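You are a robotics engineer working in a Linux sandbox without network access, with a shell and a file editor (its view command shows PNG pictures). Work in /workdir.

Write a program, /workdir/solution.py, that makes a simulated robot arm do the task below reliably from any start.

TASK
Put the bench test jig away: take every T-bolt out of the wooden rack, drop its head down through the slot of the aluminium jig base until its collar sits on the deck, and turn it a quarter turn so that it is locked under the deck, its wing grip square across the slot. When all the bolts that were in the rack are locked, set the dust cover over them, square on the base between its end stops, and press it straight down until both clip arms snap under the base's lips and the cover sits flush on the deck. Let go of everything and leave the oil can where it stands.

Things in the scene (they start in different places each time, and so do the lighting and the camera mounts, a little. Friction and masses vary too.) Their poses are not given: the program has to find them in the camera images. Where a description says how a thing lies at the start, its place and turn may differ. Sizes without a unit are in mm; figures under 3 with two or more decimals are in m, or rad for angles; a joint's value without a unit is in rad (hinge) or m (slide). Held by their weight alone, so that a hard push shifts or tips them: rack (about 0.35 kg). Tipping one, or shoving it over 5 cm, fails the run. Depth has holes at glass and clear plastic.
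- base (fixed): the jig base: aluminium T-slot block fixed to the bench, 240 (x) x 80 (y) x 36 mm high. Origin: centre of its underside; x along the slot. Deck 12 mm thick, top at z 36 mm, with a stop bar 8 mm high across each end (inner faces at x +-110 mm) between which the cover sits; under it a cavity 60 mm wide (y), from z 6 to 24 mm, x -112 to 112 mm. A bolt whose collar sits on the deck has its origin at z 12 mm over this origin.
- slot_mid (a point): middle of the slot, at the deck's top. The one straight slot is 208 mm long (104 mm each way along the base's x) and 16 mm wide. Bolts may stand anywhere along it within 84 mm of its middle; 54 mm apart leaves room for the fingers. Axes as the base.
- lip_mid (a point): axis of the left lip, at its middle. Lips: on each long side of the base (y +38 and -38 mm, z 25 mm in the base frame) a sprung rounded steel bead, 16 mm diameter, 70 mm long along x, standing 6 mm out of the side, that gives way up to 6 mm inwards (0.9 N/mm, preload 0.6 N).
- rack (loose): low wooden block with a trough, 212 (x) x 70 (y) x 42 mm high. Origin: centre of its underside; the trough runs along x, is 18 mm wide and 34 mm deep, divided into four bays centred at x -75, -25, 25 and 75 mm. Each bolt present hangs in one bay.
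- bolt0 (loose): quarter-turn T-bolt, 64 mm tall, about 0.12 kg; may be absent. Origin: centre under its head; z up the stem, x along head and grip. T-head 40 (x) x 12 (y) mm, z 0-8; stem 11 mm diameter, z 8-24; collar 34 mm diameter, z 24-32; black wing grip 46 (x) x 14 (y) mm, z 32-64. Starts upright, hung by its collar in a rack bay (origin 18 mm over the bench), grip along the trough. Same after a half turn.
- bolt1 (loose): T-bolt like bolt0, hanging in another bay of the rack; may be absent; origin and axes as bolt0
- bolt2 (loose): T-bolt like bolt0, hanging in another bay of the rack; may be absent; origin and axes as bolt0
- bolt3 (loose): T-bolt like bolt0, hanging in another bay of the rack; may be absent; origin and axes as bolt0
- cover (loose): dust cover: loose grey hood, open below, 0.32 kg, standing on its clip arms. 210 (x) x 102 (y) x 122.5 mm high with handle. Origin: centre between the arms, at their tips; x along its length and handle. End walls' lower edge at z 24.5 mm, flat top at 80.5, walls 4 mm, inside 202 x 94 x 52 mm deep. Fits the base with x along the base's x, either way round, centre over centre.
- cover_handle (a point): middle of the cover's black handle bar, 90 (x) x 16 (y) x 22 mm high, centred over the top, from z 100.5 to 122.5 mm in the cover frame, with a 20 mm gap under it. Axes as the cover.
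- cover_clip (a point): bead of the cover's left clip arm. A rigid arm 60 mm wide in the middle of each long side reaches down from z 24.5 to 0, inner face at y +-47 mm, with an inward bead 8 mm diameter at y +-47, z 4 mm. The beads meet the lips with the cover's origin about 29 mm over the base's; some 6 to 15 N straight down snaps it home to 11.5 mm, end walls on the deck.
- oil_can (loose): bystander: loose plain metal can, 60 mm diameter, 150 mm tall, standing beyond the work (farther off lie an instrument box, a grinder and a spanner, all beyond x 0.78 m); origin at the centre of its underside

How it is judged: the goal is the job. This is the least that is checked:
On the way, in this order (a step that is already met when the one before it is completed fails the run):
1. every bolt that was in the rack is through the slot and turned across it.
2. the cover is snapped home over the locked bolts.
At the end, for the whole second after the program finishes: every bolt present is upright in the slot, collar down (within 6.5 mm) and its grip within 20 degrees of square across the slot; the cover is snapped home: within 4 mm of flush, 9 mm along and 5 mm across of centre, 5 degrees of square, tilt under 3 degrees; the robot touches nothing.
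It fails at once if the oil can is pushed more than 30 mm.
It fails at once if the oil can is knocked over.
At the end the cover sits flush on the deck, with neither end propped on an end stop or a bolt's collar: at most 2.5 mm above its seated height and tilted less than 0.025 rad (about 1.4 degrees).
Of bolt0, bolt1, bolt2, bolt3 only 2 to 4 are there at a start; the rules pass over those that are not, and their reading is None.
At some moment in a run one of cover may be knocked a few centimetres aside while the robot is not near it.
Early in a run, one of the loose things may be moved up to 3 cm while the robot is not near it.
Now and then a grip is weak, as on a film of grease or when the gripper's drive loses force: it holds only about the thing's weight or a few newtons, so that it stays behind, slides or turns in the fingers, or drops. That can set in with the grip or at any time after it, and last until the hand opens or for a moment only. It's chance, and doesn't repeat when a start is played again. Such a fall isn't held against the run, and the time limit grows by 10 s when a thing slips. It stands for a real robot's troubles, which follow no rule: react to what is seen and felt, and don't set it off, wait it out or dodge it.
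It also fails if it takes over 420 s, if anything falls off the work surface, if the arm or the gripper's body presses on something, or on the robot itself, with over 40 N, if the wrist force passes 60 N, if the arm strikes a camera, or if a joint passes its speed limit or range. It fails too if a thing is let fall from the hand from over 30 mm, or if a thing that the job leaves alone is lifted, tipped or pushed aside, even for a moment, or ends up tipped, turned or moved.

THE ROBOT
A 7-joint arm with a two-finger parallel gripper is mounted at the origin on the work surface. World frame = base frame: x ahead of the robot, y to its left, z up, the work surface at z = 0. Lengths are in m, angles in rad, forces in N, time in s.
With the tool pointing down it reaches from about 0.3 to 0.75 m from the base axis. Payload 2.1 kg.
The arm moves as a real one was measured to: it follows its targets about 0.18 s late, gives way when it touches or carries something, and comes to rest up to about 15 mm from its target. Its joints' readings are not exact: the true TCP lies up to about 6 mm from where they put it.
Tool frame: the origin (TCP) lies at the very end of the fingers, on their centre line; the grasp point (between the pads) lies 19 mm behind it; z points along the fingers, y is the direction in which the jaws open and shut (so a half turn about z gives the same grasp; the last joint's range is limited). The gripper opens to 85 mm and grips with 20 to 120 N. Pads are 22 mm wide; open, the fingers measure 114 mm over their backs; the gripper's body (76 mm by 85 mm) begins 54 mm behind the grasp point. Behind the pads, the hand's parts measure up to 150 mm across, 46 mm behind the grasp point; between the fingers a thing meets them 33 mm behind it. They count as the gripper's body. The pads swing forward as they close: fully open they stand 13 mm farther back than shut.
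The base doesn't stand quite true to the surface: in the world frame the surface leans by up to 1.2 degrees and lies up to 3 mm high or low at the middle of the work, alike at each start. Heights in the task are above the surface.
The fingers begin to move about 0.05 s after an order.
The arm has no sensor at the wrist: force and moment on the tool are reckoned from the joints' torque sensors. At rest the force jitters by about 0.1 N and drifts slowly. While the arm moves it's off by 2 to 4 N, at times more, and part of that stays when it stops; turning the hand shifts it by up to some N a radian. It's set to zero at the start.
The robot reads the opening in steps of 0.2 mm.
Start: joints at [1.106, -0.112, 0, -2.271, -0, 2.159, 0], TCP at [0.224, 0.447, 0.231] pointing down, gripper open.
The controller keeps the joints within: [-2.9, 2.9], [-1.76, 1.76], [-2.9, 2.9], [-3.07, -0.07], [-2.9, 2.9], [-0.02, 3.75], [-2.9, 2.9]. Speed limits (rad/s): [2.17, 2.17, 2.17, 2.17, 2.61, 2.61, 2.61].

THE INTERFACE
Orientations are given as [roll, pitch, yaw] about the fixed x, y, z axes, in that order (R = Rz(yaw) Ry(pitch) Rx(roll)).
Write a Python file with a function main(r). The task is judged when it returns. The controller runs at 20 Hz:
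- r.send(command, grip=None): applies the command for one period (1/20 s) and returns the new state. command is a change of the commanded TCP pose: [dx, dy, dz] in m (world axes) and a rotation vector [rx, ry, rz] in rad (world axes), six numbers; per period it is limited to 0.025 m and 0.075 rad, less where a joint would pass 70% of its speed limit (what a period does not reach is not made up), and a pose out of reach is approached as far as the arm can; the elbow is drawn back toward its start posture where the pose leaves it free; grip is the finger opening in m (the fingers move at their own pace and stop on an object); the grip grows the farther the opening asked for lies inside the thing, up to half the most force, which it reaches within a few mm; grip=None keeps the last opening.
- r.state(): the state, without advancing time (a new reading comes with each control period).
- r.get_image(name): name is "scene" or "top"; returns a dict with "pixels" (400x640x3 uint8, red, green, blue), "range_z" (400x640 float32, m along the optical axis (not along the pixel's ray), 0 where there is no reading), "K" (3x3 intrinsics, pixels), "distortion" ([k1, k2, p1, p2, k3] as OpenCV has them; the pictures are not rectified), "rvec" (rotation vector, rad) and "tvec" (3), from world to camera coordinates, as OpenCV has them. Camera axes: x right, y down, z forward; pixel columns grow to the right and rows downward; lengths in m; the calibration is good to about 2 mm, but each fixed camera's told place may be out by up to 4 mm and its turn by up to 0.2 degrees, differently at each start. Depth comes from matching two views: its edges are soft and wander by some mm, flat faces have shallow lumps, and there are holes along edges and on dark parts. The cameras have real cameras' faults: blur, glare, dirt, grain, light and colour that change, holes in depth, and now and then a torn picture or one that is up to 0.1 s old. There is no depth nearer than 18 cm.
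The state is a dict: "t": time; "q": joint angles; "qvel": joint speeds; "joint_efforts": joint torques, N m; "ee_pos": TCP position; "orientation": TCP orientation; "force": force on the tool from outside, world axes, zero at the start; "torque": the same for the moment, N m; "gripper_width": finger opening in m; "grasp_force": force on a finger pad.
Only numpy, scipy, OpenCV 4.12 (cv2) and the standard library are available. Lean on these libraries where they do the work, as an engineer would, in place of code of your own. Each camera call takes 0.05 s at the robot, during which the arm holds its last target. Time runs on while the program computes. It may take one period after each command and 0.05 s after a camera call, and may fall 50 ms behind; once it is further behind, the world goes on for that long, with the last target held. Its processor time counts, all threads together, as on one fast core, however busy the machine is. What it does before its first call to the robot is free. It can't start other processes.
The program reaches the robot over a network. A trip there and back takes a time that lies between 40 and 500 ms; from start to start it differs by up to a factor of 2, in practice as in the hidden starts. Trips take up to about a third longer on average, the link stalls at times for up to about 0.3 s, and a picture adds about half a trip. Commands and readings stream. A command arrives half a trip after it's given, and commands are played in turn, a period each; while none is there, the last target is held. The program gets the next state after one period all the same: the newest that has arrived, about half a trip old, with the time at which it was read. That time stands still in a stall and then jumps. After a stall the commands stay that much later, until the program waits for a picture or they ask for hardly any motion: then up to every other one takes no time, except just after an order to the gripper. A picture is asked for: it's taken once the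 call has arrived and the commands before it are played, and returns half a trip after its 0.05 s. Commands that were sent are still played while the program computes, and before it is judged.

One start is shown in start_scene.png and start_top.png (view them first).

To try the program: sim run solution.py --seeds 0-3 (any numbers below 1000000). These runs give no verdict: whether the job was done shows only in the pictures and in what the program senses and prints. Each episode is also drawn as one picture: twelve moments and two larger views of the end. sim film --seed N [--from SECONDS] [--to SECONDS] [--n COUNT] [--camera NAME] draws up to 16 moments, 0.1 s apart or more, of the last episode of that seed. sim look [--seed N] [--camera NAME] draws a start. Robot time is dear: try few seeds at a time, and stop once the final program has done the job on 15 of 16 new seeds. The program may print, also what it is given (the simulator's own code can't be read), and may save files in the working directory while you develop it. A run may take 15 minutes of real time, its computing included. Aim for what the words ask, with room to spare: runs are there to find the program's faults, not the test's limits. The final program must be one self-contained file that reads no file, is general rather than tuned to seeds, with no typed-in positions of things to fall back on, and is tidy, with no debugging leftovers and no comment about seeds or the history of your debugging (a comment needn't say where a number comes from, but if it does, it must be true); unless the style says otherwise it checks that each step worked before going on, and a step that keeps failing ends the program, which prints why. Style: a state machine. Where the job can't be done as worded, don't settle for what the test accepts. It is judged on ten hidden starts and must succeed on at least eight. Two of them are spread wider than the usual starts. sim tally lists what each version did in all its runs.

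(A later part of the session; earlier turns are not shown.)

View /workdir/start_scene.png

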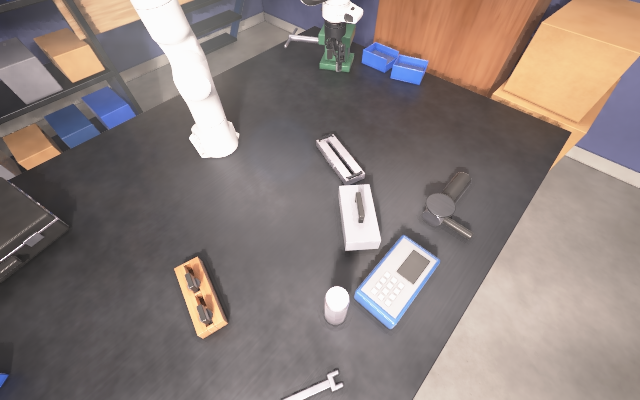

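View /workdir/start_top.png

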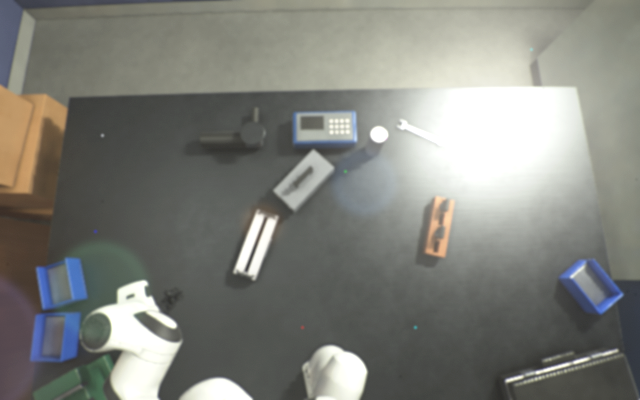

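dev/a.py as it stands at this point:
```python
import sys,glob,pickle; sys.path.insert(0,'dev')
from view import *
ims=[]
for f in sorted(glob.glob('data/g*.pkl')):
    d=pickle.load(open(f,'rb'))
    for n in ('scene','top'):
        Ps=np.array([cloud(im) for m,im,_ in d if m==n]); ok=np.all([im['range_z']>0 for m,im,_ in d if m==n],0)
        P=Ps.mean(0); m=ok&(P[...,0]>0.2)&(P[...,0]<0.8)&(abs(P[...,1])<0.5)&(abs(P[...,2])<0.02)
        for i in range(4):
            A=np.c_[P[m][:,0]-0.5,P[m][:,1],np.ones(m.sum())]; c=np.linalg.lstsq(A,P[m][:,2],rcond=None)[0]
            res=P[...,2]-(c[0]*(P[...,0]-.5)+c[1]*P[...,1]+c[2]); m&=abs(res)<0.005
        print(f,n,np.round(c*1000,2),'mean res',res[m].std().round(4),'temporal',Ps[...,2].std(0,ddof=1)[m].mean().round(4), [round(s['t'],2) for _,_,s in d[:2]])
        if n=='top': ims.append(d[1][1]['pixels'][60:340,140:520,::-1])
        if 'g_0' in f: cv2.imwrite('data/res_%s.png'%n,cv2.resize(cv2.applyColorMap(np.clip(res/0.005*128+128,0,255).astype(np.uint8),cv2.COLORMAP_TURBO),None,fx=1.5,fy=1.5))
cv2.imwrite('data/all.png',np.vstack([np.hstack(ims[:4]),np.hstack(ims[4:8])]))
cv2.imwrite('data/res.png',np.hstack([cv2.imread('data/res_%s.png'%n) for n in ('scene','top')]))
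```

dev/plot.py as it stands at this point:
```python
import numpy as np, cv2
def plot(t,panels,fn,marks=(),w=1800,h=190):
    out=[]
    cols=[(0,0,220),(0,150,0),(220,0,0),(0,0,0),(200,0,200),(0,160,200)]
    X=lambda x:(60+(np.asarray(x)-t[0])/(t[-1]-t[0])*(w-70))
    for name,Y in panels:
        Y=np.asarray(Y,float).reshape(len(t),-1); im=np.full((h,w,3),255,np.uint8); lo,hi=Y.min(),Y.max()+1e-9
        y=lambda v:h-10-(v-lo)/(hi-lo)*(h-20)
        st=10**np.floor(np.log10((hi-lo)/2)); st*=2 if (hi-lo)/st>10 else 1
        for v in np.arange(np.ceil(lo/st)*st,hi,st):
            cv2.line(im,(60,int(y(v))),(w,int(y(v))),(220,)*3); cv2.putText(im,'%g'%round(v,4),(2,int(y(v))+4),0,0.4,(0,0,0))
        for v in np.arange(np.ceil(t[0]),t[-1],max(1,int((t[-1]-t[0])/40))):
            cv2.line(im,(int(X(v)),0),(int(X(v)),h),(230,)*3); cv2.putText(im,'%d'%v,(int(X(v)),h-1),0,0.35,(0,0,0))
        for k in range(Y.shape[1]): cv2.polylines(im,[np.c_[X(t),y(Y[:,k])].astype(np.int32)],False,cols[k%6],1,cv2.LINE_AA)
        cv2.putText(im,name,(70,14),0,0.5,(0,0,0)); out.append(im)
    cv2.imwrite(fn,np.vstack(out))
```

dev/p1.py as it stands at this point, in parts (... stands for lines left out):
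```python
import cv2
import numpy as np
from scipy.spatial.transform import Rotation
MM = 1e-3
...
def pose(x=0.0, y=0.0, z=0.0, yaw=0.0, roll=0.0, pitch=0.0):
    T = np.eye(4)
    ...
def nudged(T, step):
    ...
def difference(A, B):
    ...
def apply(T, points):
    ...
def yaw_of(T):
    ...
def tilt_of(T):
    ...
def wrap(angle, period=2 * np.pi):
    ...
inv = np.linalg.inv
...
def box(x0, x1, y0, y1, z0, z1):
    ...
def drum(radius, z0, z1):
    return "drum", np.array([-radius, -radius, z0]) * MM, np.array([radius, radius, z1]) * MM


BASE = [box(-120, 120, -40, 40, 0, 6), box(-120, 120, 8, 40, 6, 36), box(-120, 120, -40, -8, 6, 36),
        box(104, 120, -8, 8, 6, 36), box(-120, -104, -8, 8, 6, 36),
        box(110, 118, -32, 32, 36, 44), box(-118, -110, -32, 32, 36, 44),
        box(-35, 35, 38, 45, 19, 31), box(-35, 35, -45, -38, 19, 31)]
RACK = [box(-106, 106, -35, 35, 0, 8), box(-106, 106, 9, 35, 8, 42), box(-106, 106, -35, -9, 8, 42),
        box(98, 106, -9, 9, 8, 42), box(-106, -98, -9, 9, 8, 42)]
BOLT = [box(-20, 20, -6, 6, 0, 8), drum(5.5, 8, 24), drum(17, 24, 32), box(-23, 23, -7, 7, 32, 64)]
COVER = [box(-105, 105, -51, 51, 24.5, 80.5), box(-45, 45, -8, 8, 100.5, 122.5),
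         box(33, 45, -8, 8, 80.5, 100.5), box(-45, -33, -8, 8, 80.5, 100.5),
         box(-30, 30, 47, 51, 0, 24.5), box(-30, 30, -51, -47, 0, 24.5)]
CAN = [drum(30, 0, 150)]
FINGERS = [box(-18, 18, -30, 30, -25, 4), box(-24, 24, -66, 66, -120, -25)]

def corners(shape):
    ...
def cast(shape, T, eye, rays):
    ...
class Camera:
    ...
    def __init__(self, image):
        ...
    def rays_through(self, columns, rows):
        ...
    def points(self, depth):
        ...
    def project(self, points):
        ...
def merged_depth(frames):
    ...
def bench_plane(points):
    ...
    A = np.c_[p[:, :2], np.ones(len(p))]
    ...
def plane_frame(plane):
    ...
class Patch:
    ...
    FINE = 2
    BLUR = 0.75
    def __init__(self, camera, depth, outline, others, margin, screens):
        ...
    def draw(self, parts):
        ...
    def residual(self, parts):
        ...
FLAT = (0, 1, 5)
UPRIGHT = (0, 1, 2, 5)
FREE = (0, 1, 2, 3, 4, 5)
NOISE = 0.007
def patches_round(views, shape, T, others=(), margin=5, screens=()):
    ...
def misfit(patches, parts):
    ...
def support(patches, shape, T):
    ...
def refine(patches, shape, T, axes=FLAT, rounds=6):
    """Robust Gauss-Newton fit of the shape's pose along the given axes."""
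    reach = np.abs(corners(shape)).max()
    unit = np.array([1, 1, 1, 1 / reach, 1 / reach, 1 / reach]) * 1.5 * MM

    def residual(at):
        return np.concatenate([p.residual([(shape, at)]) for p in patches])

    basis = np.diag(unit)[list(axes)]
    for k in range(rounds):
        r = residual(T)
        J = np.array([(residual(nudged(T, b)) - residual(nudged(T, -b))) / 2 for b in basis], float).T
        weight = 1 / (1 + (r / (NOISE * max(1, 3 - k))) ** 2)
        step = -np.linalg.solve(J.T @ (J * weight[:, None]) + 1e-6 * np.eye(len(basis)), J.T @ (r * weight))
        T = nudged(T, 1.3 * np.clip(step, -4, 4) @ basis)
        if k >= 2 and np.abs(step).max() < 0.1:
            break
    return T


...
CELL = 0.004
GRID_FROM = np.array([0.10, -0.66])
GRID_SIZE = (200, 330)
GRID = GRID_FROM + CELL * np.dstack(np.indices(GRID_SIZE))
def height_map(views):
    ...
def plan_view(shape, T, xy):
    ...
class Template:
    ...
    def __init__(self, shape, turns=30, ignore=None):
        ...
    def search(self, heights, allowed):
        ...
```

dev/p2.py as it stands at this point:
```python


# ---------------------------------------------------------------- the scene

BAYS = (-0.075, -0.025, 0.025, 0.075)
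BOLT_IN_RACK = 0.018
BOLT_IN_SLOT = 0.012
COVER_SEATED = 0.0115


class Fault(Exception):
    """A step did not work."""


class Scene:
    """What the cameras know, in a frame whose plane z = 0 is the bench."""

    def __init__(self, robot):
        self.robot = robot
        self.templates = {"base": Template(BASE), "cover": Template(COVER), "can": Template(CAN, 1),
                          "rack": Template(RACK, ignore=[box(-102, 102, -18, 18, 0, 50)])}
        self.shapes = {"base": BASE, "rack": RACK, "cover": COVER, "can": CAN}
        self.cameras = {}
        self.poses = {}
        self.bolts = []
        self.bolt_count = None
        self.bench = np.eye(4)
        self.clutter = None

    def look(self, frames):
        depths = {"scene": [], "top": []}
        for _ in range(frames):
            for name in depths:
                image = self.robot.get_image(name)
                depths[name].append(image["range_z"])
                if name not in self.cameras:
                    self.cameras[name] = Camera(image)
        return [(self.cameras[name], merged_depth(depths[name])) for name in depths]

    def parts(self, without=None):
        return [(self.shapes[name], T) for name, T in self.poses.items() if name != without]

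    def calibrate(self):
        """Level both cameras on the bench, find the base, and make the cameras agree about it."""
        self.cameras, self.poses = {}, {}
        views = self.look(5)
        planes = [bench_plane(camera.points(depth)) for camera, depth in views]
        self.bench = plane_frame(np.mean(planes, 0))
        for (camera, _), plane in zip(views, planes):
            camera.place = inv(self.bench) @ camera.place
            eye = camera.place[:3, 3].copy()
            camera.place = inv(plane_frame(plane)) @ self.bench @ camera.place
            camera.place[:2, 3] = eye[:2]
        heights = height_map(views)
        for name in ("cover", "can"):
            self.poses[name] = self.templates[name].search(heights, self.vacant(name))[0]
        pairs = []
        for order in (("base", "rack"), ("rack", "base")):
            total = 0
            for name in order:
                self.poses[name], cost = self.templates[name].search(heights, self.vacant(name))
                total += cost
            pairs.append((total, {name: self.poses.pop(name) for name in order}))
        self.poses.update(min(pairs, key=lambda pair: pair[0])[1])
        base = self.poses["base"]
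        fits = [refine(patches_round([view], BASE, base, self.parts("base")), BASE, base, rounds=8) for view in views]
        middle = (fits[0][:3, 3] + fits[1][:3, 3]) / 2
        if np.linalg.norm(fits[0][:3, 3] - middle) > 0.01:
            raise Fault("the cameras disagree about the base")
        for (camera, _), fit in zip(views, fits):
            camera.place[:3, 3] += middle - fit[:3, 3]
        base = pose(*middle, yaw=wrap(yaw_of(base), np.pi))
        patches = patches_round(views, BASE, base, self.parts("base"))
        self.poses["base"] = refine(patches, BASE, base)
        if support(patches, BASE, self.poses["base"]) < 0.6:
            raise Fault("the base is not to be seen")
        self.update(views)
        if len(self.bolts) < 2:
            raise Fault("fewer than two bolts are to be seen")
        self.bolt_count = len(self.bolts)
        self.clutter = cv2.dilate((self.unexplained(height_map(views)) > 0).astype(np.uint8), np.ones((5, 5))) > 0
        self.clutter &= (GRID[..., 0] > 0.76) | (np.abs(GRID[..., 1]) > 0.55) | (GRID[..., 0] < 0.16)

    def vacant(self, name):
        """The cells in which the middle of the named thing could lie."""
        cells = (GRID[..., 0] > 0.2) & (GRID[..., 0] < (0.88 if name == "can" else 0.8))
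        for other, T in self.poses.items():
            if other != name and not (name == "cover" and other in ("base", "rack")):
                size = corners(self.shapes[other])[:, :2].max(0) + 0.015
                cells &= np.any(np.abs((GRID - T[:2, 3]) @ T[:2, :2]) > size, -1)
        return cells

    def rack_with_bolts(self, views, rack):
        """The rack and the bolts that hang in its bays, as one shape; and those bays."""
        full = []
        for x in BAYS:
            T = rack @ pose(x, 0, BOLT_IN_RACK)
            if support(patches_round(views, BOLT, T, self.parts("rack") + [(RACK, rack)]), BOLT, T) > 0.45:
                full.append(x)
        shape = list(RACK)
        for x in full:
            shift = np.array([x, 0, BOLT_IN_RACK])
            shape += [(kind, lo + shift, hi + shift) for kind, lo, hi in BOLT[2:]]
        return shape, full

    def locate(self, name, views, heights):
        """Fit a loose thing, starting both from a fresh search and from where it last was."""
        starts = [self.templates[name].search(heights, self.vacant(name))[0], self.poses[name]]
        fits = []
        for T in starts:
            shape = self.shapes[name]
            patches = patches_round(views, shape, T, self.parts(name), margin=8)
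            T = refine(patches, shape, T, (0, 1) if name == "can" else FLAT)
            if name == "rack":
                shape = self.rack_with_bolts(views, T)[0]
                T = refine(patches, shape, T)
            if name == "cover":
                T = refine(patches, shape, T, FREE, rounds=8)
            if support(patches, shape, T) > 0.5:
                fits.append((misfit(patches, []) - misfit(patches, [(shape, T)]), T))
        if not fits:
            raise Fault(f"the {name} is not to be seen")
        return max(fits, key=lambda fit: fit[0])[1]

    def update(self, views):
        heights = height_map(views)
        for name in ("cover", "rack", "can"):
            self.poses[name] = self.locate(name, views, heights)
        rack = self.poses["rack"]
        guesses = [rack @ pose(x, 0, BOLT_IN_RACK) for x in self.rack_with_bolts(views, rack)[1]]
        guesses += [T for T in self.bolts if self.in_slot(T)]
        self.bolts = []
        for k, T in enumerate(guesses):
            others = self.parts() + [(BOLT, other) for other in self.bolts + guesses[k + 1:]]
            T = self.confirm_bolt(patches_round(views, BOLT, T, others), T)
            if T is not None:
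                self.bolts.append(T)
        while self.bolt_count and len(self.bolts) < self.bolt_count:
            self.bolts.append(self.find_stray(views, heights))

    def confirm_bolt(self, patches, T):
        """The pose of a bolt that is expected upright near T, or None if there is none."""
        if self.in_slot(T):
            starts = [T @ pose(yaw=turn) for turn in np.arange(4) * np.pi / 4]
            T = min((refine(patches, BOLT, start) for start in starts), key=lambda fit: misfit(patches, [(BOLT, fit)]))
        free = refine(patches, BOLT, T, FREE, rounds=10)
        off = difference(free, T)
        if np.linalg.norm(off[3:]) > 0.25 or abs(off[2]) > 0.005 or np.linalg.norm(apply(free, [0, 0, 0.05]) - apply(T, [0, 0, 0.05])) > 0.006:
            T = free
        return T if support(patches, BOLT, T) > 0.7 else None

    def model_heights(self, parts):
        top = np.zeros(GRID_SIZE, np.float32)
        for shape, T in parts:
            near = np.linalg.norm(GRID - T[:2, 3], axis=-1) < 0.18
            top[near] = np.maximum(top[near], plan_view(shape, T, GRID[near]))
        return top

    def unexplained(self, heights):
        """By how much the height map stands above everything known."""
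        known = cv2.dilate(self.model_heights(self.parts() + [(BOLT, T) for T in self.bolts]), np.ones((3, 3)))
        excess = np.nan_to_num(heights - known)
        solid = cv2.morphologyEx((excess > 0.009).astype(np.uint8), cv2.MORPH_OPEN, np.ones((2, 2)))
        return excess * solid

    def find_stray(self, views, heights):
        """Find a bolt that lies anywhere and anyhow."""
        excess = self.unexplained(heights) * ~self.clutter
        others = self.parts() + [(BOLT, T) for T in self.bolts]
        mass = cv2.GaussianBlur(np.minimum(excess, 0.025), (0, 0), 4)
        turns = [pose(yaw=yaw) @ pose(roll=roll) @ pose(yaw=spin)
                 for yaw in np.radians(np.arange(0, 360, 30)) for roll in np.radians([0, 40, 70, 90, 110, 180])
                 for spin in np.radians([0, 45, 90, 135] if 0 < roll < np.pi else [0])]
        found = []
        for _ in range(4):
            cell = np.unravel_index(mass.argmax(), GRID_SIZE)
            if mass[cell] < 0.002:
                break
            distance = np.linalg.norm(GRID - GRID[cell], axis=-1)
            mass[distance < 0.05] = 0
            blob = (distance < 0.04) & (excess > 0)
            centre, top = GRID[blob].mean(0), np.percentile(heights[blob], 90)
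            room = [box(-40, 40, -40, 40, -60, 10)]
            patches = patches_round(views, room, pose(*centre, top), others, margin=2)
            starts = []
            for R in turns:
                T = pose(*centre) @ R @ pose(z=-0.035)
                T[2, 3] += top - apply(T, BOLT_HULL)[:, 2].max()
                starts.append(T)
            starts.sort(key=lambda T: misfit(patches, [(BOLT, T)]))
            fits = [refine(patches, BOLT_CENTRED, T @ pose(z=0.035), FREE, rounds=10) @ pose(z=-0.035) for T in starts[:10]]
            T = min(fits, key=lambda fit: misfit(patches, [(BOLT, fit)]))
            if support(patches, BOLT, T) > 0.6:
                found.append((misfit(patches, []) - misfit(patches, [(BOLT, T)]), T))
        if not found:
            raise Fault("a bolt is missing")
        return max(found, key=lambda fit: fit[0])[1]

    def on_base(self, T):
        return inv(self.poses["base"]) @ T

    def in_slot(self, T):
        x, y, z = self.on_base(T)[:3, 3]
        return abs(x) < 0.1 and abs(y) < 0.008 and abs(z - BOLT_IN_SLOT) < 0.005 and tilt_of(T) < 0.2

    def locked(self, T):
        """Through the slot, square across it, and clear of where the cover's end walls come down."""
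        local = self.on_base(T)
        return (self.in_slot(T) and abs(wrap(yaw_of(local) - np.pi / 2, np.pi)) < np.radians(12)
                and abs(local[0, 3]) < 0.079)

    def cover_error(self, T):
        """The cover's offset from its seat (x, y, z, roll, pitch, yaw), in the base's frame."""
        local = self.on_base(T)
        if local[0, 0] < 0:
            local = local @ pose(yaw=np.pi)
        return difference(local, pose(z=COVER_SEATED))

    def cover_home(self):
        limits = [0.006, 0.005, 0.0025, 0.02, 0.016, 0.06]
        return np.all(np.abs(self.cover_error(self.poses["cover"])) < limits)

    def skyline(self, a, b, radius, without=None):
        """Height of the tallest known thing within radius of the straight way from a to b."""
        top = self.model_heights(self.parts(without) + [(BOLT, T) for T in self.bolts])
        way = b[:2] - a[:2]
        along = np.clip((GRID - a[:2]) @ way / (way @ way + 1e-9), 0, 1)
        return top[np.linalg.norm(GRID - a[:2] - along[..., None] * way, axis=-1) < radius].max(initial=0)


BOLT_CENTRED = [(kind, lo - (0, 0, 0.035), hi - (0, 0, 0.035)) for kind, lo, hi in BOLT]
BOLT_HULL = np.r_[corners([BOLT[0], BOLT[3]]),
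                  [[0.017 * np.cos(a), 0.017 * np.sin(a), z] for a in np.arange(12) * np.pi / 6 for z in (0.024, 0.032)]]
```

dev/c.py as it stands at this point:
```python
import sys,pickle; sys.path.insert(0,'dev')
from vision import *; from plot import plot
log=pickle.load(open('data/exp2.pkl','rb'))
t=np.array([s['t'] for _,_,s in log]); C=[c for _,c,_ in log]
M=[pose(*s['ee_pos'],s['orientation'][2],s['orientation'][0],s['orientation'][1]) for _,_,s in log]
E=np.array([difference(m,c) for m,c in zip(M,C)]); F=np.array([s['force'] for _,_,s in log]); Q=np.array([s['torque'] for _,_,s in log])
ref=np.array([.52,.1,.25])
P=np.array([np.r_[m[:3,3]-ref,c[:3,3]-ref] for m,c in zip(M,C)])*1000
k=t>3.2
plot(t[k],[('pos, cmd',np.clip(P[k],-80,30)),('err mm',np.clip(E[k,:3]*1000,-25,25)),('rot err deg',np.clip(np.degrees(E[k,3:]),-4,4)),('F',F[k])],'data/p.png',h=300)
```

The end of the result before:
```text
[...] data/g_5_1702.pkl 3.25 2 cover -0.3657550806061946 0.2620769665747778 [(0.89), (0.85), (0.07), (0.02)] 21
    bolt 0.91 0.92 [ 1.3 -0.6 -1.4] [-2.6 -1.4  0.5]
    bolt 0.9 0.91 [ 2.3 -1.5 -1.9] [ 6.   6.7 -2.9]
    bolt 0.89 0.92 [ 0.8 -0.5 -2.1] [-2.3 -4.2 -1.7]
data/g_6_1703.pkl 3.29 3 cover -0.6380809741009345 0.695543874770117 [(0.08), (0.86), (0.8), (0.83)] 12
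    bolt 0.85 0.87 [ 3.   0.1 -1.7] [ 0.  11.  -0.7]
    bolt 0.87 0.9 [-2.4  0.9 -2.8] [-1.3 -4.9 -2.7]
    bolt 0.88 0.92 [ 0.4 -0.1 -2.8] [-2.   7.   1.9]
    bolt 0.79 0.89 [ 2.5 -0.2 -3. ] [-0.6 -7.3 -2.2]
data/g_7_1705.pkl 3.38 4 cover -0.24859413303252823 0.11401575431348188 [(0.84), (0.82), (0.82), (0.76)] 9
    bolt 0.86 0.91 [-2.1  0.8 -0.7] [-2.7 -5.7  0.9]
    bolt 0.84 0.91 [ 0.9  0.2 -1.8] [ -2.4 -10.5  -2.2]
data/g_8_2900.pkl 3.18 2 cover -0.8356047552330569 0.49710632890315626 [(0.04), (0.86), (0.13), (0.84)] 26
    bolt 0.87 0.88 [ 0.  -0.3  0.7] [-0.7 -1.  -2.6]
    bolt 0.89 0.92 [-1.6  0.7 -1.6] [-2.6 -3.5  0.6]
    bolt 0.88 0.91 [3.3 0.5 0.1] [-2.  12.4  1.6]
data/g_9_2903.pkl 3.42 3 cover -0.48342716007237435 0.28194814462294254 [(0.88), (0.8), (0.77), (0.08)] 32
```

```bash
cd /workdir; python3 - <<'E'
s=open('dev/p1.py').read()
s=s.replace("box(-23, 23, -7, 7, 32, 64)","box(-23, 23, -7, 7, 32, 63)")
s=s.replace("    basis = np.diag(unit)[list(axes)]\n","    basis = (np.diag(unit) @ np.kron(np.eye(2), T[:3, :3].T))[list(axes)]\n")
s=s.replace("along the given axes.","along the given axes of its own frame.")
open('dev/p1.py','w').write(s)
s=open('dev/p2.py').read()
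a=s.index("        free = refine(patches, BOLT, T, FREE"); b=s.index("        return T if support(patches, BOLT, T) > 0.7")
s=s[:a]+'''        free = refine(patches, BOLT, T, FREE, rounds=10)
        if support(patches, BOLT, free) > support(patches, BOLT, T) + 0.15:
            T = free
'''+s[b:]
open('dev/p2.py','w').write(s)
E
cat > dev/p3.py <<'E'


# ---------------------------------------------------------------- the arm

PERIOD = 0.05
LAG = 10  # periods from a command to the reading that shows it
LINKS = [(0, 0.333, 0), (0, 0, -1), (0, 0.316, 1), (0.0825, 0, 1), (-0.0825, 0.384, -1), (0, 0, 1), (0.088, 0, 1)]
FLANGE, TOOL = 0.107, 0.2804
JOINT_STIFFNESS = np.diag([40.0, 30, 50, 25, 35, 25, 10])
FLANGE_STIFFNESS = np.diag([400.0, 400, 400, 15, 15, 15])
# A 5 Hz ripple on the command keeps the joints' friction from holding the arm off its target.
RIPPLE = np.array([[0.005, 0, 0.004, 0.016, 0, 0.016], [0, 0.005, -0.003, 0, 0.016, 0]])
ALL = np.ones(6)
NOT_HEIGHT = np.array([1.0, 1, 0, 1, 1, 1])
ATTITUDE = np.array([0.0, 0, 0, 1, 1, 1])
NONE = np.zeros(6)


def jacobian(q, length):
    T = np.eye(4)
    axes, pivots = [], []
    for (a, d, twist), angle in zip(LINKS, q):
        c, s, ct, st = np.cos(angle), np.sin(angle), 1 - abs(twist), twist
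        T = T @ np.array([[c, -s, 0, a], [s * ct, c * ct, -st, -st * d], [s * st, c * st, ct, ct * d], [0, 0, 0, 1]])
        axes.append(T[:3, 2])
        pivots.append(T[:3, 3])
    return np.c_[np.cross(axes, apply(T, [0, 0, length]) - pivots), axes].T


def compliance(q):
    """How far the TCP gives way (m, rad) per newton and newton metre."""
    tool, flange = jacobian(q, TOOL), jacobian(q, FLANGE)
    return tool @ np.linalg.solve(flange.T @ FLANGE_STIFFNESS @ flange + JOINT_STIFFNESS, tool.T)


def pointing_down(x, y, z, yaw):
    return pose(x, y, z, yaw, np.pi)


class Lost(Fault):
    """The thing in the hand is gone."""


class Arm:
    """Closed-loop motion of the TCP in the bench frame.

    The command is the reference pose plus a trim that integrates the measured error.
    """

    def __init__(self, robot):
        self.robot = robot
        self.bench = np.eye(4)
        self.readings = deque(maxlen=40)
        self.forces = deque(maxlen=40)
        self.read(robot.state())
        self.ref = self.sent = self.pose
        self.refs = deque([self.ref] * LAG, maxlen=LAG)
        self.trim = np.zeros(6)
        self.tare = np.zeros(3)
        self.ripple = 0.0
        self.ticks = 0
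        self.opening = None
        self.held_width = None
        self.guarded = True

    def use_frame(self, bench):
        self.bench = bench
        self.readings.clear()
        self.read(self.robot.state())
        self.ref = self.pose
        self.refs.extend([self.ref] * LAG)

    def read(self, state):
        self.state = state
        roll, pitch, yaw = state["orientation"]
        self.readings.append(inv(self.bench) @ pose(*state["ee_pos"], yaw, roll, pitch))
        self.forces.append(np.asarray(state["force"]))

    @property
    def pose(self):
        """The measured pose, averaged over one cycle of the ripple."""
        last = self.readings[-1]
        return nudged(last, np.mean([difference(T, last) for T in list(self.readings)[-4:]], 0))

    @property
    def force(self):
        return np.mean(list(self.forces)[-4:], 0) - self.tare

    @property
    def width(self):
        return self.state["gripper_width"]

    def travelled(self, periods):
        """How far the TCP moved in the last periods (a multiple of four, the ripple's cycle)."""
        return self.readings[-1][:3, 3] - self.readings[-min(periods + 1, len(self.readings))][:3, 3]

    def zero_force(self):
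        self.tare = np.mean(list(self.forces)[-16:], 0)

    def tick(self, servo=ALL, ripple=True, brace=0.0):
        """Play one period. `servo` picks the axes whose error is integrated; `brace` is the share of
        the sideways give under a vertical load that is made up for."""
        error = difference(self.refs[0], self.pose)
        limit = np.array([0.004] * 3 + [0.025] * 3)
        self.trim += servo * 1.4 * PERIOD * np.clip(error, -limit, limit)
        self.trim = np.clip(self.trim, -6 * limit, 6 * limit)
        self.refs.append(self.ref)
        self.ripple = np.clip(self.ripple + (0.25 if ripple else -0.25), 0, 1)
        self.ticks += 1
        phase = self.ticks * np.pi / 2
        offset = self.trim + self.ripple * (np.cos(phase) * RIPPLE[0] + np.sin(phase) * RIPPLE[1])
        if brace:
            offset = offset - brace * NOT_HEIGHT * compliance(self.state["q"])[:, 2] * max(self.force[2] - 1, 0)
        step = difference(self.bench @ nudged(self.ref, offset), self.sent)
        step /= max(1, np.linalg.norm(step[:3]) / 0.024, np.linalg.norm(step[3:]) / 0.07)
        self.sent = nudged(self.sent, step)
        self.read(self.robot.send(step, self.opening))
        if self.guarded and np.linalg.norm(self.force) > 34:
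            raise Fault("the hand presses too hard")
        if self.held_width and self.width < self.held_width - 0.008:
            self.held_width = None
            raise Lost("the thing slipped out of the hand")

    def hold(self, seconds, **options):
        for _ in range(round(seconds / PERIOD)):
            self.tick(**options)

    def follow(self, path, seconds, **options):
        """Run the reference through path(0..1) with a smooth start and stop."""
        for u in np.linspace(0, 1, max(round(seconds / PERIOD), 2) + 1)[1:]:
            self.ref = path(u * u * (3 - 2 * u))
            self.tick(**options)

    def line(self, goal, speed=0.15, turn_rate=0.7, servo=NONE, ripple=False):
        start = self.ref
        step = difference(goal, start)
        seconds = max(np.linalg.norm(step[:3]) / speed, np.linalg.norm(step[3:]) / turn_rate, 0.4)
        self.follow(lambda u: nudged(start, u * step), seconds, servo=servo, ripple=ripple)

    def to_height(self, z, speed=0.12, **options):
        goal = self.ref.copy()
        goal[2, 3] = z
        self.line(goal, speed, **options)

    def wrist_angle(self, T):
        """The last joint's angle, near enough, for a tool pose that points down."""
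        return wrap(np.arctan2(T[1, 3], T[0, 3]) - yaw_of(T))

    def swing(self, goal, speed=0.24):
        """Go across to another downward pose, keeping off the robot's base and the last joint's limits."""
        start = self.ref
        a, b = start[:3, 3], goal[:3, 3]
        wrist_a, wrist_b = self.wrist_angle(start), self.wrist_angle(goal)
        nearest = min(np.hypot(*a[:2]), np.hypot(*b[:2]), 0.42)
        leans = [Rotation.from_matrix(T[:3, :3] @ pointing_down(0, 0, 0, yaw_of(T))[:3, :3].T).as_rotvec()
                 for T in (start, goal)]

        def path(u):
            p = a + u * (b - a)
            p[:2] *= max(1, nearest / np.hypot(*p[:2]))
            T = pointing_down(*p, np.arctan2(p[1], p[0]) - wrist_a - u * (wrist_b - wrist_a))
            return nudged(T, np.r_[0, 0, 0, leans[0] + u * (leans[1] - leans[0])])

        steps = np.abs([difference(path(u + 0.05), path(u)) for u in np.arange(20) * 0.05]) / 0.05
        seconds = max(np.linalg.norm(steps[:, :3], axis=1).max() / speed, steps[:, 5].max() / 0.8,
                      abs(wrist_b - wrist_a) / 1.0, 0.8)
        self.trim *= 0.5
        self.follow(path, seconds, servo=NONE, ripple=False)

    def settle(self, tolerance=0.0012, timeout=4.0, servo=ALL):
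        """Wait until the arm rests on its reference."""
        self.hold(0.4, servo=NONE)
        for _ in range(round(timeout / PERIOD)):
            self.tick(servo)
            error = np.abs(difference(self.ref, self.pose) * servo)
            if (error[:2].max() < tolerance and error[2] < 1.5 * tolerance and error[3:].max() < 10 * tolerance
                    and np.linalg.norm(self.travelled(4)) < tolerance / 2):
                return
        if np.linalg.norm(error[:3]) > 0.008:
            raise Fault("the arm does not reach its target")

    def lean(self, lead, floor=-np.inf, speed=0.025):
        """Move the reference down one period's worth, but no more than `lead` below the TCP."""
        self.ref = self.ref.copy()
        self.ref[2, 3] = max(self.ref[2, 3] - speed * PERIOD, self.pose[2, 3] - lead, floor)

    def sink(self, floor, force=3.0, servo=NOT_HEIGHT):
        """Go down gently until something carries `force` (True) or the floor is reached (False)."""
        lead = 0.012
        for k in range(400):
            self.lean(lead, floor - 0.005)
            self.tick(servo, brace=0.7)
            if self.pose[2, 3] < floor:
                return False
            if self.force[2] > force + 2:
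                lead = max(lead - 0.0004, 0.006)
            if k > 16 and self.travelled(8)[2] > -0.0006:
                if self.force[2] > force:
                    return True
                if self.ref[2, 3] <= floor - 0.005:
                    floor -= 0.0002
                lead = min(lead + 0.0003, 0.022)
        raise Fault("the arm does not come down")

    def relax(self):
        """Put the reference where the TCP is, so that the arm stops pushing."""
        self.line(self.pose, speed=0.04, servo=NONE, ripple=True)

    def fingers(self, opening):
        """Order an opening and wait until the fingers have stopped."""
        self.opening, self.held_width = opening, None
        widths = []
        for k in range(60):
            self.tick(NONE, ripple=False)
            widths.append(self.width)
            moved = abs(widths[-1] - widths[0]) > 0.001
            if k >= (8 if moved else 20) and np.ptp(widths[-5:]) < 0.0005:
                return

    def grasp(self, width, slack=0.004):
        self.fingers(0.0)
        if abs(self.width - width) > slack or self.state["grasp_force"] < 10:
            raise Fault(f"bad grasp: {self.width / MM:.1f} mm, {self.state['grasp_force']:.0f} N")
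        self.held_width = self.width


# ---------------------------------------------------------------- the job

STATIONS = {2: (-0.03, 0.03), 3: (0.0, -0.052, 0.052), 4: (-0.024, 0.024, -0.072, 0.072)}
BOLT_GRASP = pointing_down(0, 0, 0.041, 0)
COVER_GRASP = pointing_down(0, 0, 0.097, 0)
HALF_TURN = pose(yaw=np.pi)
WRIST_RANGE = 2.5


class Job:
    """The state machine: each state is a method that returns the next state."""

    def __init__(self, robot):
        self.scene = Scene(robot)
        self.arm = Arm(robot)
        self.offset = np.zeros(3)  # a place as the arm reads it, less that place as the cameras see it
        self.target = None
        self.station = None
        self.released = None
        self.grip = None
        self.faults = Counter()

    def run(self):
        state = self.start
        while state:
            print(f"{self.arm.state['t']:6.1f} s  {state.__name__}")
            try:
                state = state()
            except Fault as fault:
                print(f"{self.arm.state['t']:6.1f} s  {state.__name__} failed: {fault}")
                self.faults[state.__name__] += 1
                if self.faults[state.__name__] > 4:
                    print(f"giving up: {state.__name__} keeps failing")
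                    return
                state = self.start if state == self.start else self.back_off

    # -- helpers

    def for_arm(self, T):
        return nudged(T, np.r_[self.offset, 0, 0, 0])

    def handy(self, T, room=WRIST_RANGE):
        """Of a tool pose and its half turn, the one that needs less turning of the wrist."""
        options = [T, T @ HALF_TURN]
        now = self.arm.wrist_angle(self.arm.ref)
        return min(options, key=lambda o: abs(self.arm.wrist_angle(o) - now) + 10 * (abs(self.arm.wrist_angle(o)) > room))

    def go_over(self, goal, below=0.0, radius=0.09, without=None):
        """Rise clear of everything on the way and go to above `goal`; `below` is what hangs under the TCP."""
        arm = self.arm
        z = self.scene.skyline(arm.ref[:3, 3], goal[:3, 3], radius, without) + below + 0.035
        if arm.ref[2, 3] < z - 0.005:
            arm.to_height(z)
        over = goal.copy()
        over[2, 3] = max(z, goal[2, 3])
        arm.swing(over)

    def lower_to(self, goal, tolerance=0.0012):
        self.arm.line(goal, speed=0.1, ripple=True)
        self.arm.settle(tolerance)

    def still_there(self, name):
        """Look again from close by, in case the thing was moved while the arm was on its way."""
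        views = self.scene.look(2)
        try:
            now = self.scene.locate(name, views, height_map(views))
        except Fault:
            return True
        before = self.scene.poses[name]
        return np.linalg.norm(now[:2, 3] - before[:2, 3]) < 0.005 and abs(wrap(yaw_of(now) - yaw_of(before), np.pi)) < 0.05

    def reach(self, grasp, opening, clearance, on=None):
        """Bring the open fingers round a thing. False if `on`, the thing to check, has moved."""
        arm = self.arm
        arm.opening = opening
        before = grasp @ pose(z=-clearance)
        self.go_over(before)
        if on and not self.still_there(on):
            return False
        self.lower_to(before, 0.002)
        arm.zero_force()
        start, step = arm.ref, difference(grasp, arm.ref)
        for u in np.linspace(0, 1, round(clearance / 0.03 / PERIOD)):
            arm.ref = nudged(start, u * step)
            arm.tick(NOT_HEIGHT)
            if arm.force[2] > 8:
                raise Fault("the fingers met something on the way down")
        arm.settle(0.0015, timeout=2.0)
        return True

    def let_go(self, opening):
        self.arm.relax()
        self.arm.fingers(opening)
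        self.arm.to_height(self.arm.ref[2, 3] + 0.04, 0.06, ripple=True)

    def free_station(self, skip=None):
        """The next place along the slot for a bolt, clear of the bolts that stand there."""
        scene = self.scene
        taken = [scene.on_base(T)[0, 3] for T in scene.bolts if scene.in_slot(T) and T is not skip]
        stations = list(STATIONS[scene.bolt_count])
        for x in taken:
            stations.remove(min(stations, key=lambda s: abs(s - x)))
        wanted = stations[0] if skip is None else min(stations, key=lambda s: abs(s - scene.on_base(skip)[0, 3]))
        places = np.linspace(-0.075, 0.075, 151)
        crowding = sum(np.maximum(0.047 - np.abs(places - x), 0) for x in taken)
        return places[np.argmin(np.abs(places - wanted) + 10 * crowding)]

    def slot_pose(self, across=0.0, height=BOLT_IN_SLOT):
        """The tool pose for a bolt along the slot at its station."""
        return self.for_arm(self.scene.poses["base"] @ pose(self.station, across, height) @ BOLT_GRASP)

    def across_slot(self):
        return (self.arm.pose[:3, 3] - self.slot_pose()[:3, 3]) @ self.scene.poses["base"][:3, 1]

    # -- states

    def start(self):
        self.scene.calibrate()
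        self.arm.use_frame(self.scene.bench)
        print(f"{self.scene.bolt_count} bolts")
        return self.choose

    def survey(self):
        """Stand aside and find everything again."""
        arm, scene = self.arm, self.scene
        side = 1 if arm.ref[1, 3] > 0 else -1
        if self.faults["survey"] % 2:
            side = -side
        self.go_over(self.handy(pointing_down(0.2, 0.46 * side, 0.22, yaw_of(arm.ref)), 2.0))
        scene.update(scene.look(3))
        if self.released is not None:
            self.learn_offset()
        return self.choose

    def learn_offset(self):
        """Compare where the last bolt stands along the slot with where the arm read it to be."""
        along = self.scene.poses["base"][:3, 0]
        gaps = [(self.released - self.offset - T[:3, 3]) @ along for T in self.scene.bolts if self.scene.locked(T)]
        gap = min(gaps, key=abs, default=1)
        if abs(gap) < 0.012:
            self.offset += 0.7 * gap * along
        self.released = None

    def choose(self):
        scene = self.scene
        todo = [T for T in scene.bolts if not scene.locked(T)]
        if not todo:
            if scene.cover_home():
                print("the bolts are locked and the cover is home")
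                return None
            return self.take_cover
        base = scene.poses["base"]
        self.target = min(todo, key=lambda T: np.linalg.norm(T[:2, 3] - base[:2, 3]))
        if scene.in_slot(self.target):
            return self.retake_in_slot
        if tilt_of(self.target) < 0.6:
            return self.take_bolt
        raise Fault("a bolt lies on its side")

    def take_bolt(self):
        arm, scene = self.arm, self.scene
        grasp = self.handy(self.for_arm(self.target @ BOLT_GRASP))
        in_rack = np.linalg.norm(self.target[:2, 3] - scene.poses["rack"][:2, 3]) < 0.1
        if not self.reach(grasp, 0.044, 0.036, "rack" if in_rack else None):
            return self.survey
        arm.grasp(0.014)
        scene.bolts = [T for T in scene.bolts if T is not self.target]
        arm.line(grasp @ pose(z=-0.04), speed=0.05, servo=NOT_HEIGHT, ripple=True)
        return self.insert_bolt

    def insert_bolt(self):
        """Try the slot where it is thought to be; failing that, land beside it and slide the head in."""
        arm = self.arm
        self.station = self.free_station()
        turn = inv(self.slot_pose()) @ self.handy(self.slot_pose())
        seat = self.slot_pose()[2, 3]
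        self.go_over(self.slot_pose(height=0.05) @ turn, below=0.045)
        for beside in (0.0, -0.011, 0.015):
            self.lower_to(self.slot_pose(beside, 0.05) @ turn)
            arm.zero_force()
            arm.sink(seat - 0.014)
            landed = arm.pose[2, 3]
            if landed < seat + 0.011 or (beside and self.slide_in(-1.1 * beside, landed)):
                self.offset += self.across_slot() * self.scene.poses["base"][:3, 1]
                return self.lock_bolt
            arm.relax()
            arm.to_height(arm.ref[2, 3] + 0.012, 0.05, ripple=True)
        raise Fault("the head does not go into the slot")

    def slide_in(self, end, landed):
        """Draw the head lightly across the deck as far as `end`; True once it has dropped in."""
        arm = self.arm
        sign = np.sign(end)
        way = sign * self.scene.poses["base"][:3, 1]
        lead, level = landed - arm.ref[2, 3], landed
        for _ in range(200):
            lead = np.clip(lead + 0.00005 * (3 - arm.force[2]), 0.004, 0.02)
            arm.lean(lead)
            ahead = (arm.ref[:3, 3] - arm.pose[:3, 3]) @ way
            if ahead < 0.018:
                arm.ref[:3, 3] += 0.008 * PERIOD * way
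            arm.tick(ATTITUDE, brace=0.7)
            if arm.pose[2, 3] < level - 0.003:
                arm.ref[:3, 3] -= (ahead - 0.001) * way
                arm.sink(landed - 0.034, servo=ATTITUDE)
                level = arm.pose[2, 3]
                if level < landed - 0.016:
                    return True
            if sign * (self.across_slot() - end) > 0:
                break
        return False

    def retake_in_slot(self):
        """Take hold of a bolt that is in the slot but not square across it, or too near an end."""
        self.station = self.free_station(skip=self.target)
        grasp = self.handy(self.for_arm(self.target @ BOLT_GRASP))
        self.reach(grasp, 0.034, 0.036)
        self.arm.grasp(0.014)
        self.scene.bolts = [T for T in self.scene.bolts if T is not self.target]
        return self.lock_bolt

    def lock_bolt(self):
        arm, base = self.arm, self.scene.poses["base"]
        start = arm.ref.copy()
        start[2, 3] = arm.pose[2, 3] - 0.004
        turn = wrap(yaw_of(base) + np.pi / 2 - yaw_of(start), np.pi)
        if abs(turn) > 1.2 and np.sign(turn) != np.sign(arm.wrist_angle(start)):
            turn -= np.sign(turn) * np.pi
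        goal = self.slot_pose()
        shift = np.r_[goal[:2, 3] - start[:2, 3], 0]
        self.scene.bolts.append(base @ pose(self.station, 0, BOLT_IN_SLOT, np.pi / 2))

        def path(u):
            if abs(arm.state["torque"][2]) > 2.5:
                raise Fault("the bolt does not turn")
            return nudged(start, u * np.r_[shift, 0, 0, turn])

        arm.follow(path, max(abs(turn) / 0.8, 1.0), servo=NONE)
        arm.hold(0.5, servo=NONE)
        arm.hold(0.8, servo=ATTITUDE)
        if abs(difference(arm.ref, arm.pose)[5]) > 0.1:
            raise Fault("the bolt does not turn")
        self.released = arm.pose[:3, 3]
        self.let_go(0.028)
        return self.survey

    def take_cover(self):
        arm, scene = self.arm, self.scene
        cover = scene.poses["cover"]
        if tilt_of(cover) > 0.6:
            raise Fault("the cover has fallen over")
        grasp = self.handy(self.for_arm(cover @ COVER_GRASP))
        if not self.reach(grasp, 0.05, 0.038, "cover"):
            return self.survey
        arm.grasp(0.016)
        self.grip = inv(grasp) @ self.for_arm(cover)
        arm.to_height(grasp[2, 3] + 0.05, 0.05, ripple=True)
        return self.align_cover

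    def align_cover(self):
        """Hold the cover over the base and see how it lies in the hand."""
        arm, scene = self.arm, self.scene
        hover = scene.poses["base"] @ pose(z=0.068)
        tool = self.handy(self.for_arm(hover) @ inv(self.grip))
        self.go_over(tool, below=0.105, radius=0.14, without="cover")
        self.lower_to(tool, 0.002)
        arm.hold(0.5, servo=NONE, ripple=False)
        views = scene.look(4)
        arm.hold(0.2, servo=NONE, ripple=False)
        seen = nudged(arm.pose @ self.grip, np.r_[-self.offset, 0, 0, 0])
        patches = patches_round(views, COVER, seen, scene.parts("cover") + [(BOLT, T) for T in scene.bolts], margin=8,
                                screens=[(FINGERS, nudged(arm.pose, np.r_[-self.offset, 0, 0, 0]))])
        seen = refine(patches, COVER, seen, (0, 1, 2, 4, 5), rounds=14)
        if support(patches, COVER, seen) < 0.7:
            raise Fault("the cover has shifted in the hand")
        self.grip = inv(arm.pose) @ seen
        return self.seat_cover

    def seat_cover(self):
        arm, base = self.arm, self.scene.poses["base"]
        if (inv(base) @ arm.pose @ self.grip)[0, 0] < 0:
            base = base @ HALF_TURN

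        def tool_at(z):
            return base @ pose(z=z) @ inv(self.grip)

        self.lower_to(tool_at(0.048), 0.001)
        arm.zero_force()
        home = tool_at(COVER_SEATED)[2, 3]
        arm.sink(home - 0.004)
        if arm.pose[2, 3] > home + 0.024:
            raise Fault("the cover stops short of the lips")
        lead = arm.pose[2, 3] - arm.ref[2, 3]
        for _ in range(160):
            lead += 0.0005
            arm.lean(min(lead, 0.04))
            arm.tick(ATTITUDE, brace=0.7)
            if arm.force[2] > (10 if arm.pose[2, 3] < home + 0.003 else 23) and arm.travelled(8)[2] > -0.0006:
                break
        print("cover off its seat by", np.round(self.scene.cover_error(arm.pose @ self.grip) / MM, 1))
        self.let_go(0.05)
        return self.survey

    def back_off(self):
        """After a fault: set down whatever is held, and rise."""
        arm = self.arm
        arm.guarded = False
        arm.relax()
        if arm.held_width:
            arm.sink(0.0)
        self.let_go(max(arm.width + 0.014, 0.03))
        arm.guarded = True
        return self.survey


def main(r):
    cv2.setNumThreads(1)
    Job(r).run()
E
cat > dev/hook.py <<'E'


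import pickle, os, time, traceback
_LOG=[]; _LOOK=[]; _J=[]
_tick=Arm.tick
def _t(self,*a,**k):
    try: _tick(self,*a,**k)
    finally: _LOG.append((self.state['t'],self.ref.copy(),self.readings[-1],self.forces[-1]-self.tare,self.state['torque'],self.width,self.state['grasp_force'],self.trim.copy(),self.state['q']))
Arm.tick=_t
_look=Scene.look
def _l(self,n):
    v=_look(self,n); _LOOK.append((self.robot.state()['t'],[d.astype(np.float32) for _,d in v],dict(self.poses),list(self.bolts),self.bolt_count)); return v
Scene.look=_l
_up=Scene.update
def _u(self,v):
    _up(self,v)
    o=[]
    for T in self.bolts:
        L=self.on_base(T)
        if self.in_slot(T): o.append('slot(%.0f,%.0f,%.0f|%.0f)'%(*(L[:3,3]/MM),np.degrees(yaw_of(L))%180))
        else: o.append('(%.0f,%.0f,%.0f t%.0f)'%(*(T[:3,3]/MM),np.degrees(tilt_of(T))))
    e=self.cover_error(self.poses['cover'])
    print('      #',' '.join(o),'off',np.round(_J[0].offset[:2]/MM,1),('cover %s'%np.round(e/MM,1)) if np.linalg.norm(e[:2])<0.05 else '')
Scene.update=_u
def main(r):
    cv2.setNumThreads(1); np.set_printoptions(suppress=True,linewidth=200)
    j=Job(r); _J.append(j)
    try: j.run()
    except Exception: print(traceback.format_exc())
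    b=j.scene.poses['base']; fn='data/run_%d_%d.pkl'%(round(b[0,3]*100),round(b[1,3]*100))
    print(fn)
    pickle.dump(dict(log=_LOG,look=_LOOK,base=b,clutter=j.scene.clutter,cams=[dict(vars(c)) for c in j.scene.cameras.values()]),open(fn,'wb'))
E
cat > dev/build.sh <<'E'
cd /workdir
(echo 'from collections import Counter, deque'; echo; cat dev/p1.py dev/p2.py dev/p3.py) > solution.py
cat solution.py dev/hook.py > dev/rec.py
E
cat > dev/pl.py <<'E'
import sys,pickle; sys.path.insert(0,'dev')
exec(open('dev/p1.py').read()); from plot import plot
d=pickle.load(open(sys.argv[1],'rb')); a,b=float(sys.argv[2]),float(sys.argv[3])
L=[l for l in d['log'] if a<=l[0]<=b]; B=inv(d['base']); t=np.array([l[0] for l in L])
R=np.array([(B@l[1])[:3,3] for l in L])*1000; M=np.array([(B@l[2])[:3,3] for l in L])*1000
c=np.median(M,0); w=float(sys.argv[4]) if len(sys.argv)>4 else 20
E=np.array([difference(l[2],l[1]) for l in L])
plot(t,[(n+' meas,ref',np.clip(np.c_[M[:,k],R[:,k]],c[k]-w*(1+(k==2)),c[k]+w*(1+(k==2)))) for k,n in enumerate('xyz')]+[('rot err',np.clip(np.degrees(E[:,3:]),-3,3)),('F base',[B[:3,:3]@l[3] for l in L]),('width, grasp',[(l[5]*1000,l[6]) for l in L])],'data/p.png',h=220)
E
sh dev/build.sh; time sim run dev/rec.py --seeds 3
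```

```text
seed 3: ran (227.05 s, 15.19 s of it while the program computed)
  peaks (forces smoothed over 0.04 s; joint_speed as a share of its limit): {'wrist_N': 10.98, 'joint_speed': 0.46}
  printed:
       0.0 s  start
          # (646,249,18 t0) (596,254,18 t0) (547,259,18 t0) off [0. 0.] 
    3 bolts
       6.6 s  choose
       6.6 s  take_bolt
      17.5 s  insert_bolt
      36.1 s  lock_bolt
      41.2 s  survey
          # (597,254,18 t0) (547,259,18 t0) slot(6,-2,12|89) off [ 0.2 -4.2] 
      43.4 s  choose
      43.4 s  take_bolt
      61.1 s  insert_bolt
      75.6 s  lock_bolt
      80.7 s  survey
          # (548,259,18 t0) slot(6,-3,12|88) slot(-51,-2,12|89) off [-3.6 -5.3] 
      82.7 s  choose
      82.7 s  take_bolt
     101.7 s  insert_bolt
     102.0 s  insert_bolt failed: the thing slipped out of the hand
     102.0 s  back_off
     105.2 s  survey
          # (548,259,18 t0) slot(6,-3,12|88) slot(-50,-2,12|88) off [-4.7 -5.4] 
     106.9 s  choose
     106.9 s  take_bolt
     120.6 s  insert_bolt
     133.7 s  lock_bolt
     138.8 s  survey
          # slot(6,-3,12|88) slot(-50,-2,12|88) slot(56,-1,12|89) off [-4.6 -6.3] 
     141.1 s  choose
     141.1 s  take_cover
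     155.2 s  align_cover
     165.2 s  seat_cover
    cover off its seat by [ 0.7 -1.2 -1.4 -3.4 -2.   1.5]
     176.5 s  survey
     178.1 s  survey failed: a bolt is missing
     178.1 s  back_off
     186.7 s  survey
     193.2 s  survey failed: a bolt is missing
     193.2 s  back_off
     199.2 s  survey
     200.0 s  survey failed: a bolt is missing
     200.0 s  back_off
     206.4 s  survey
     214.3 s  survey failed: a bolt is missing
     214.3 s  back_off
     221.0 s  survey
     221.8 s  survey failed: a bolt is missing
    giving up: survey keeps failing
    data/run_60_-39.pkl
seed 3 drawn, picture: /workdir/pics/film_11_3.png
1 run

real	3m53.053s
user	0m0.031s
sys	0m0.012s
```

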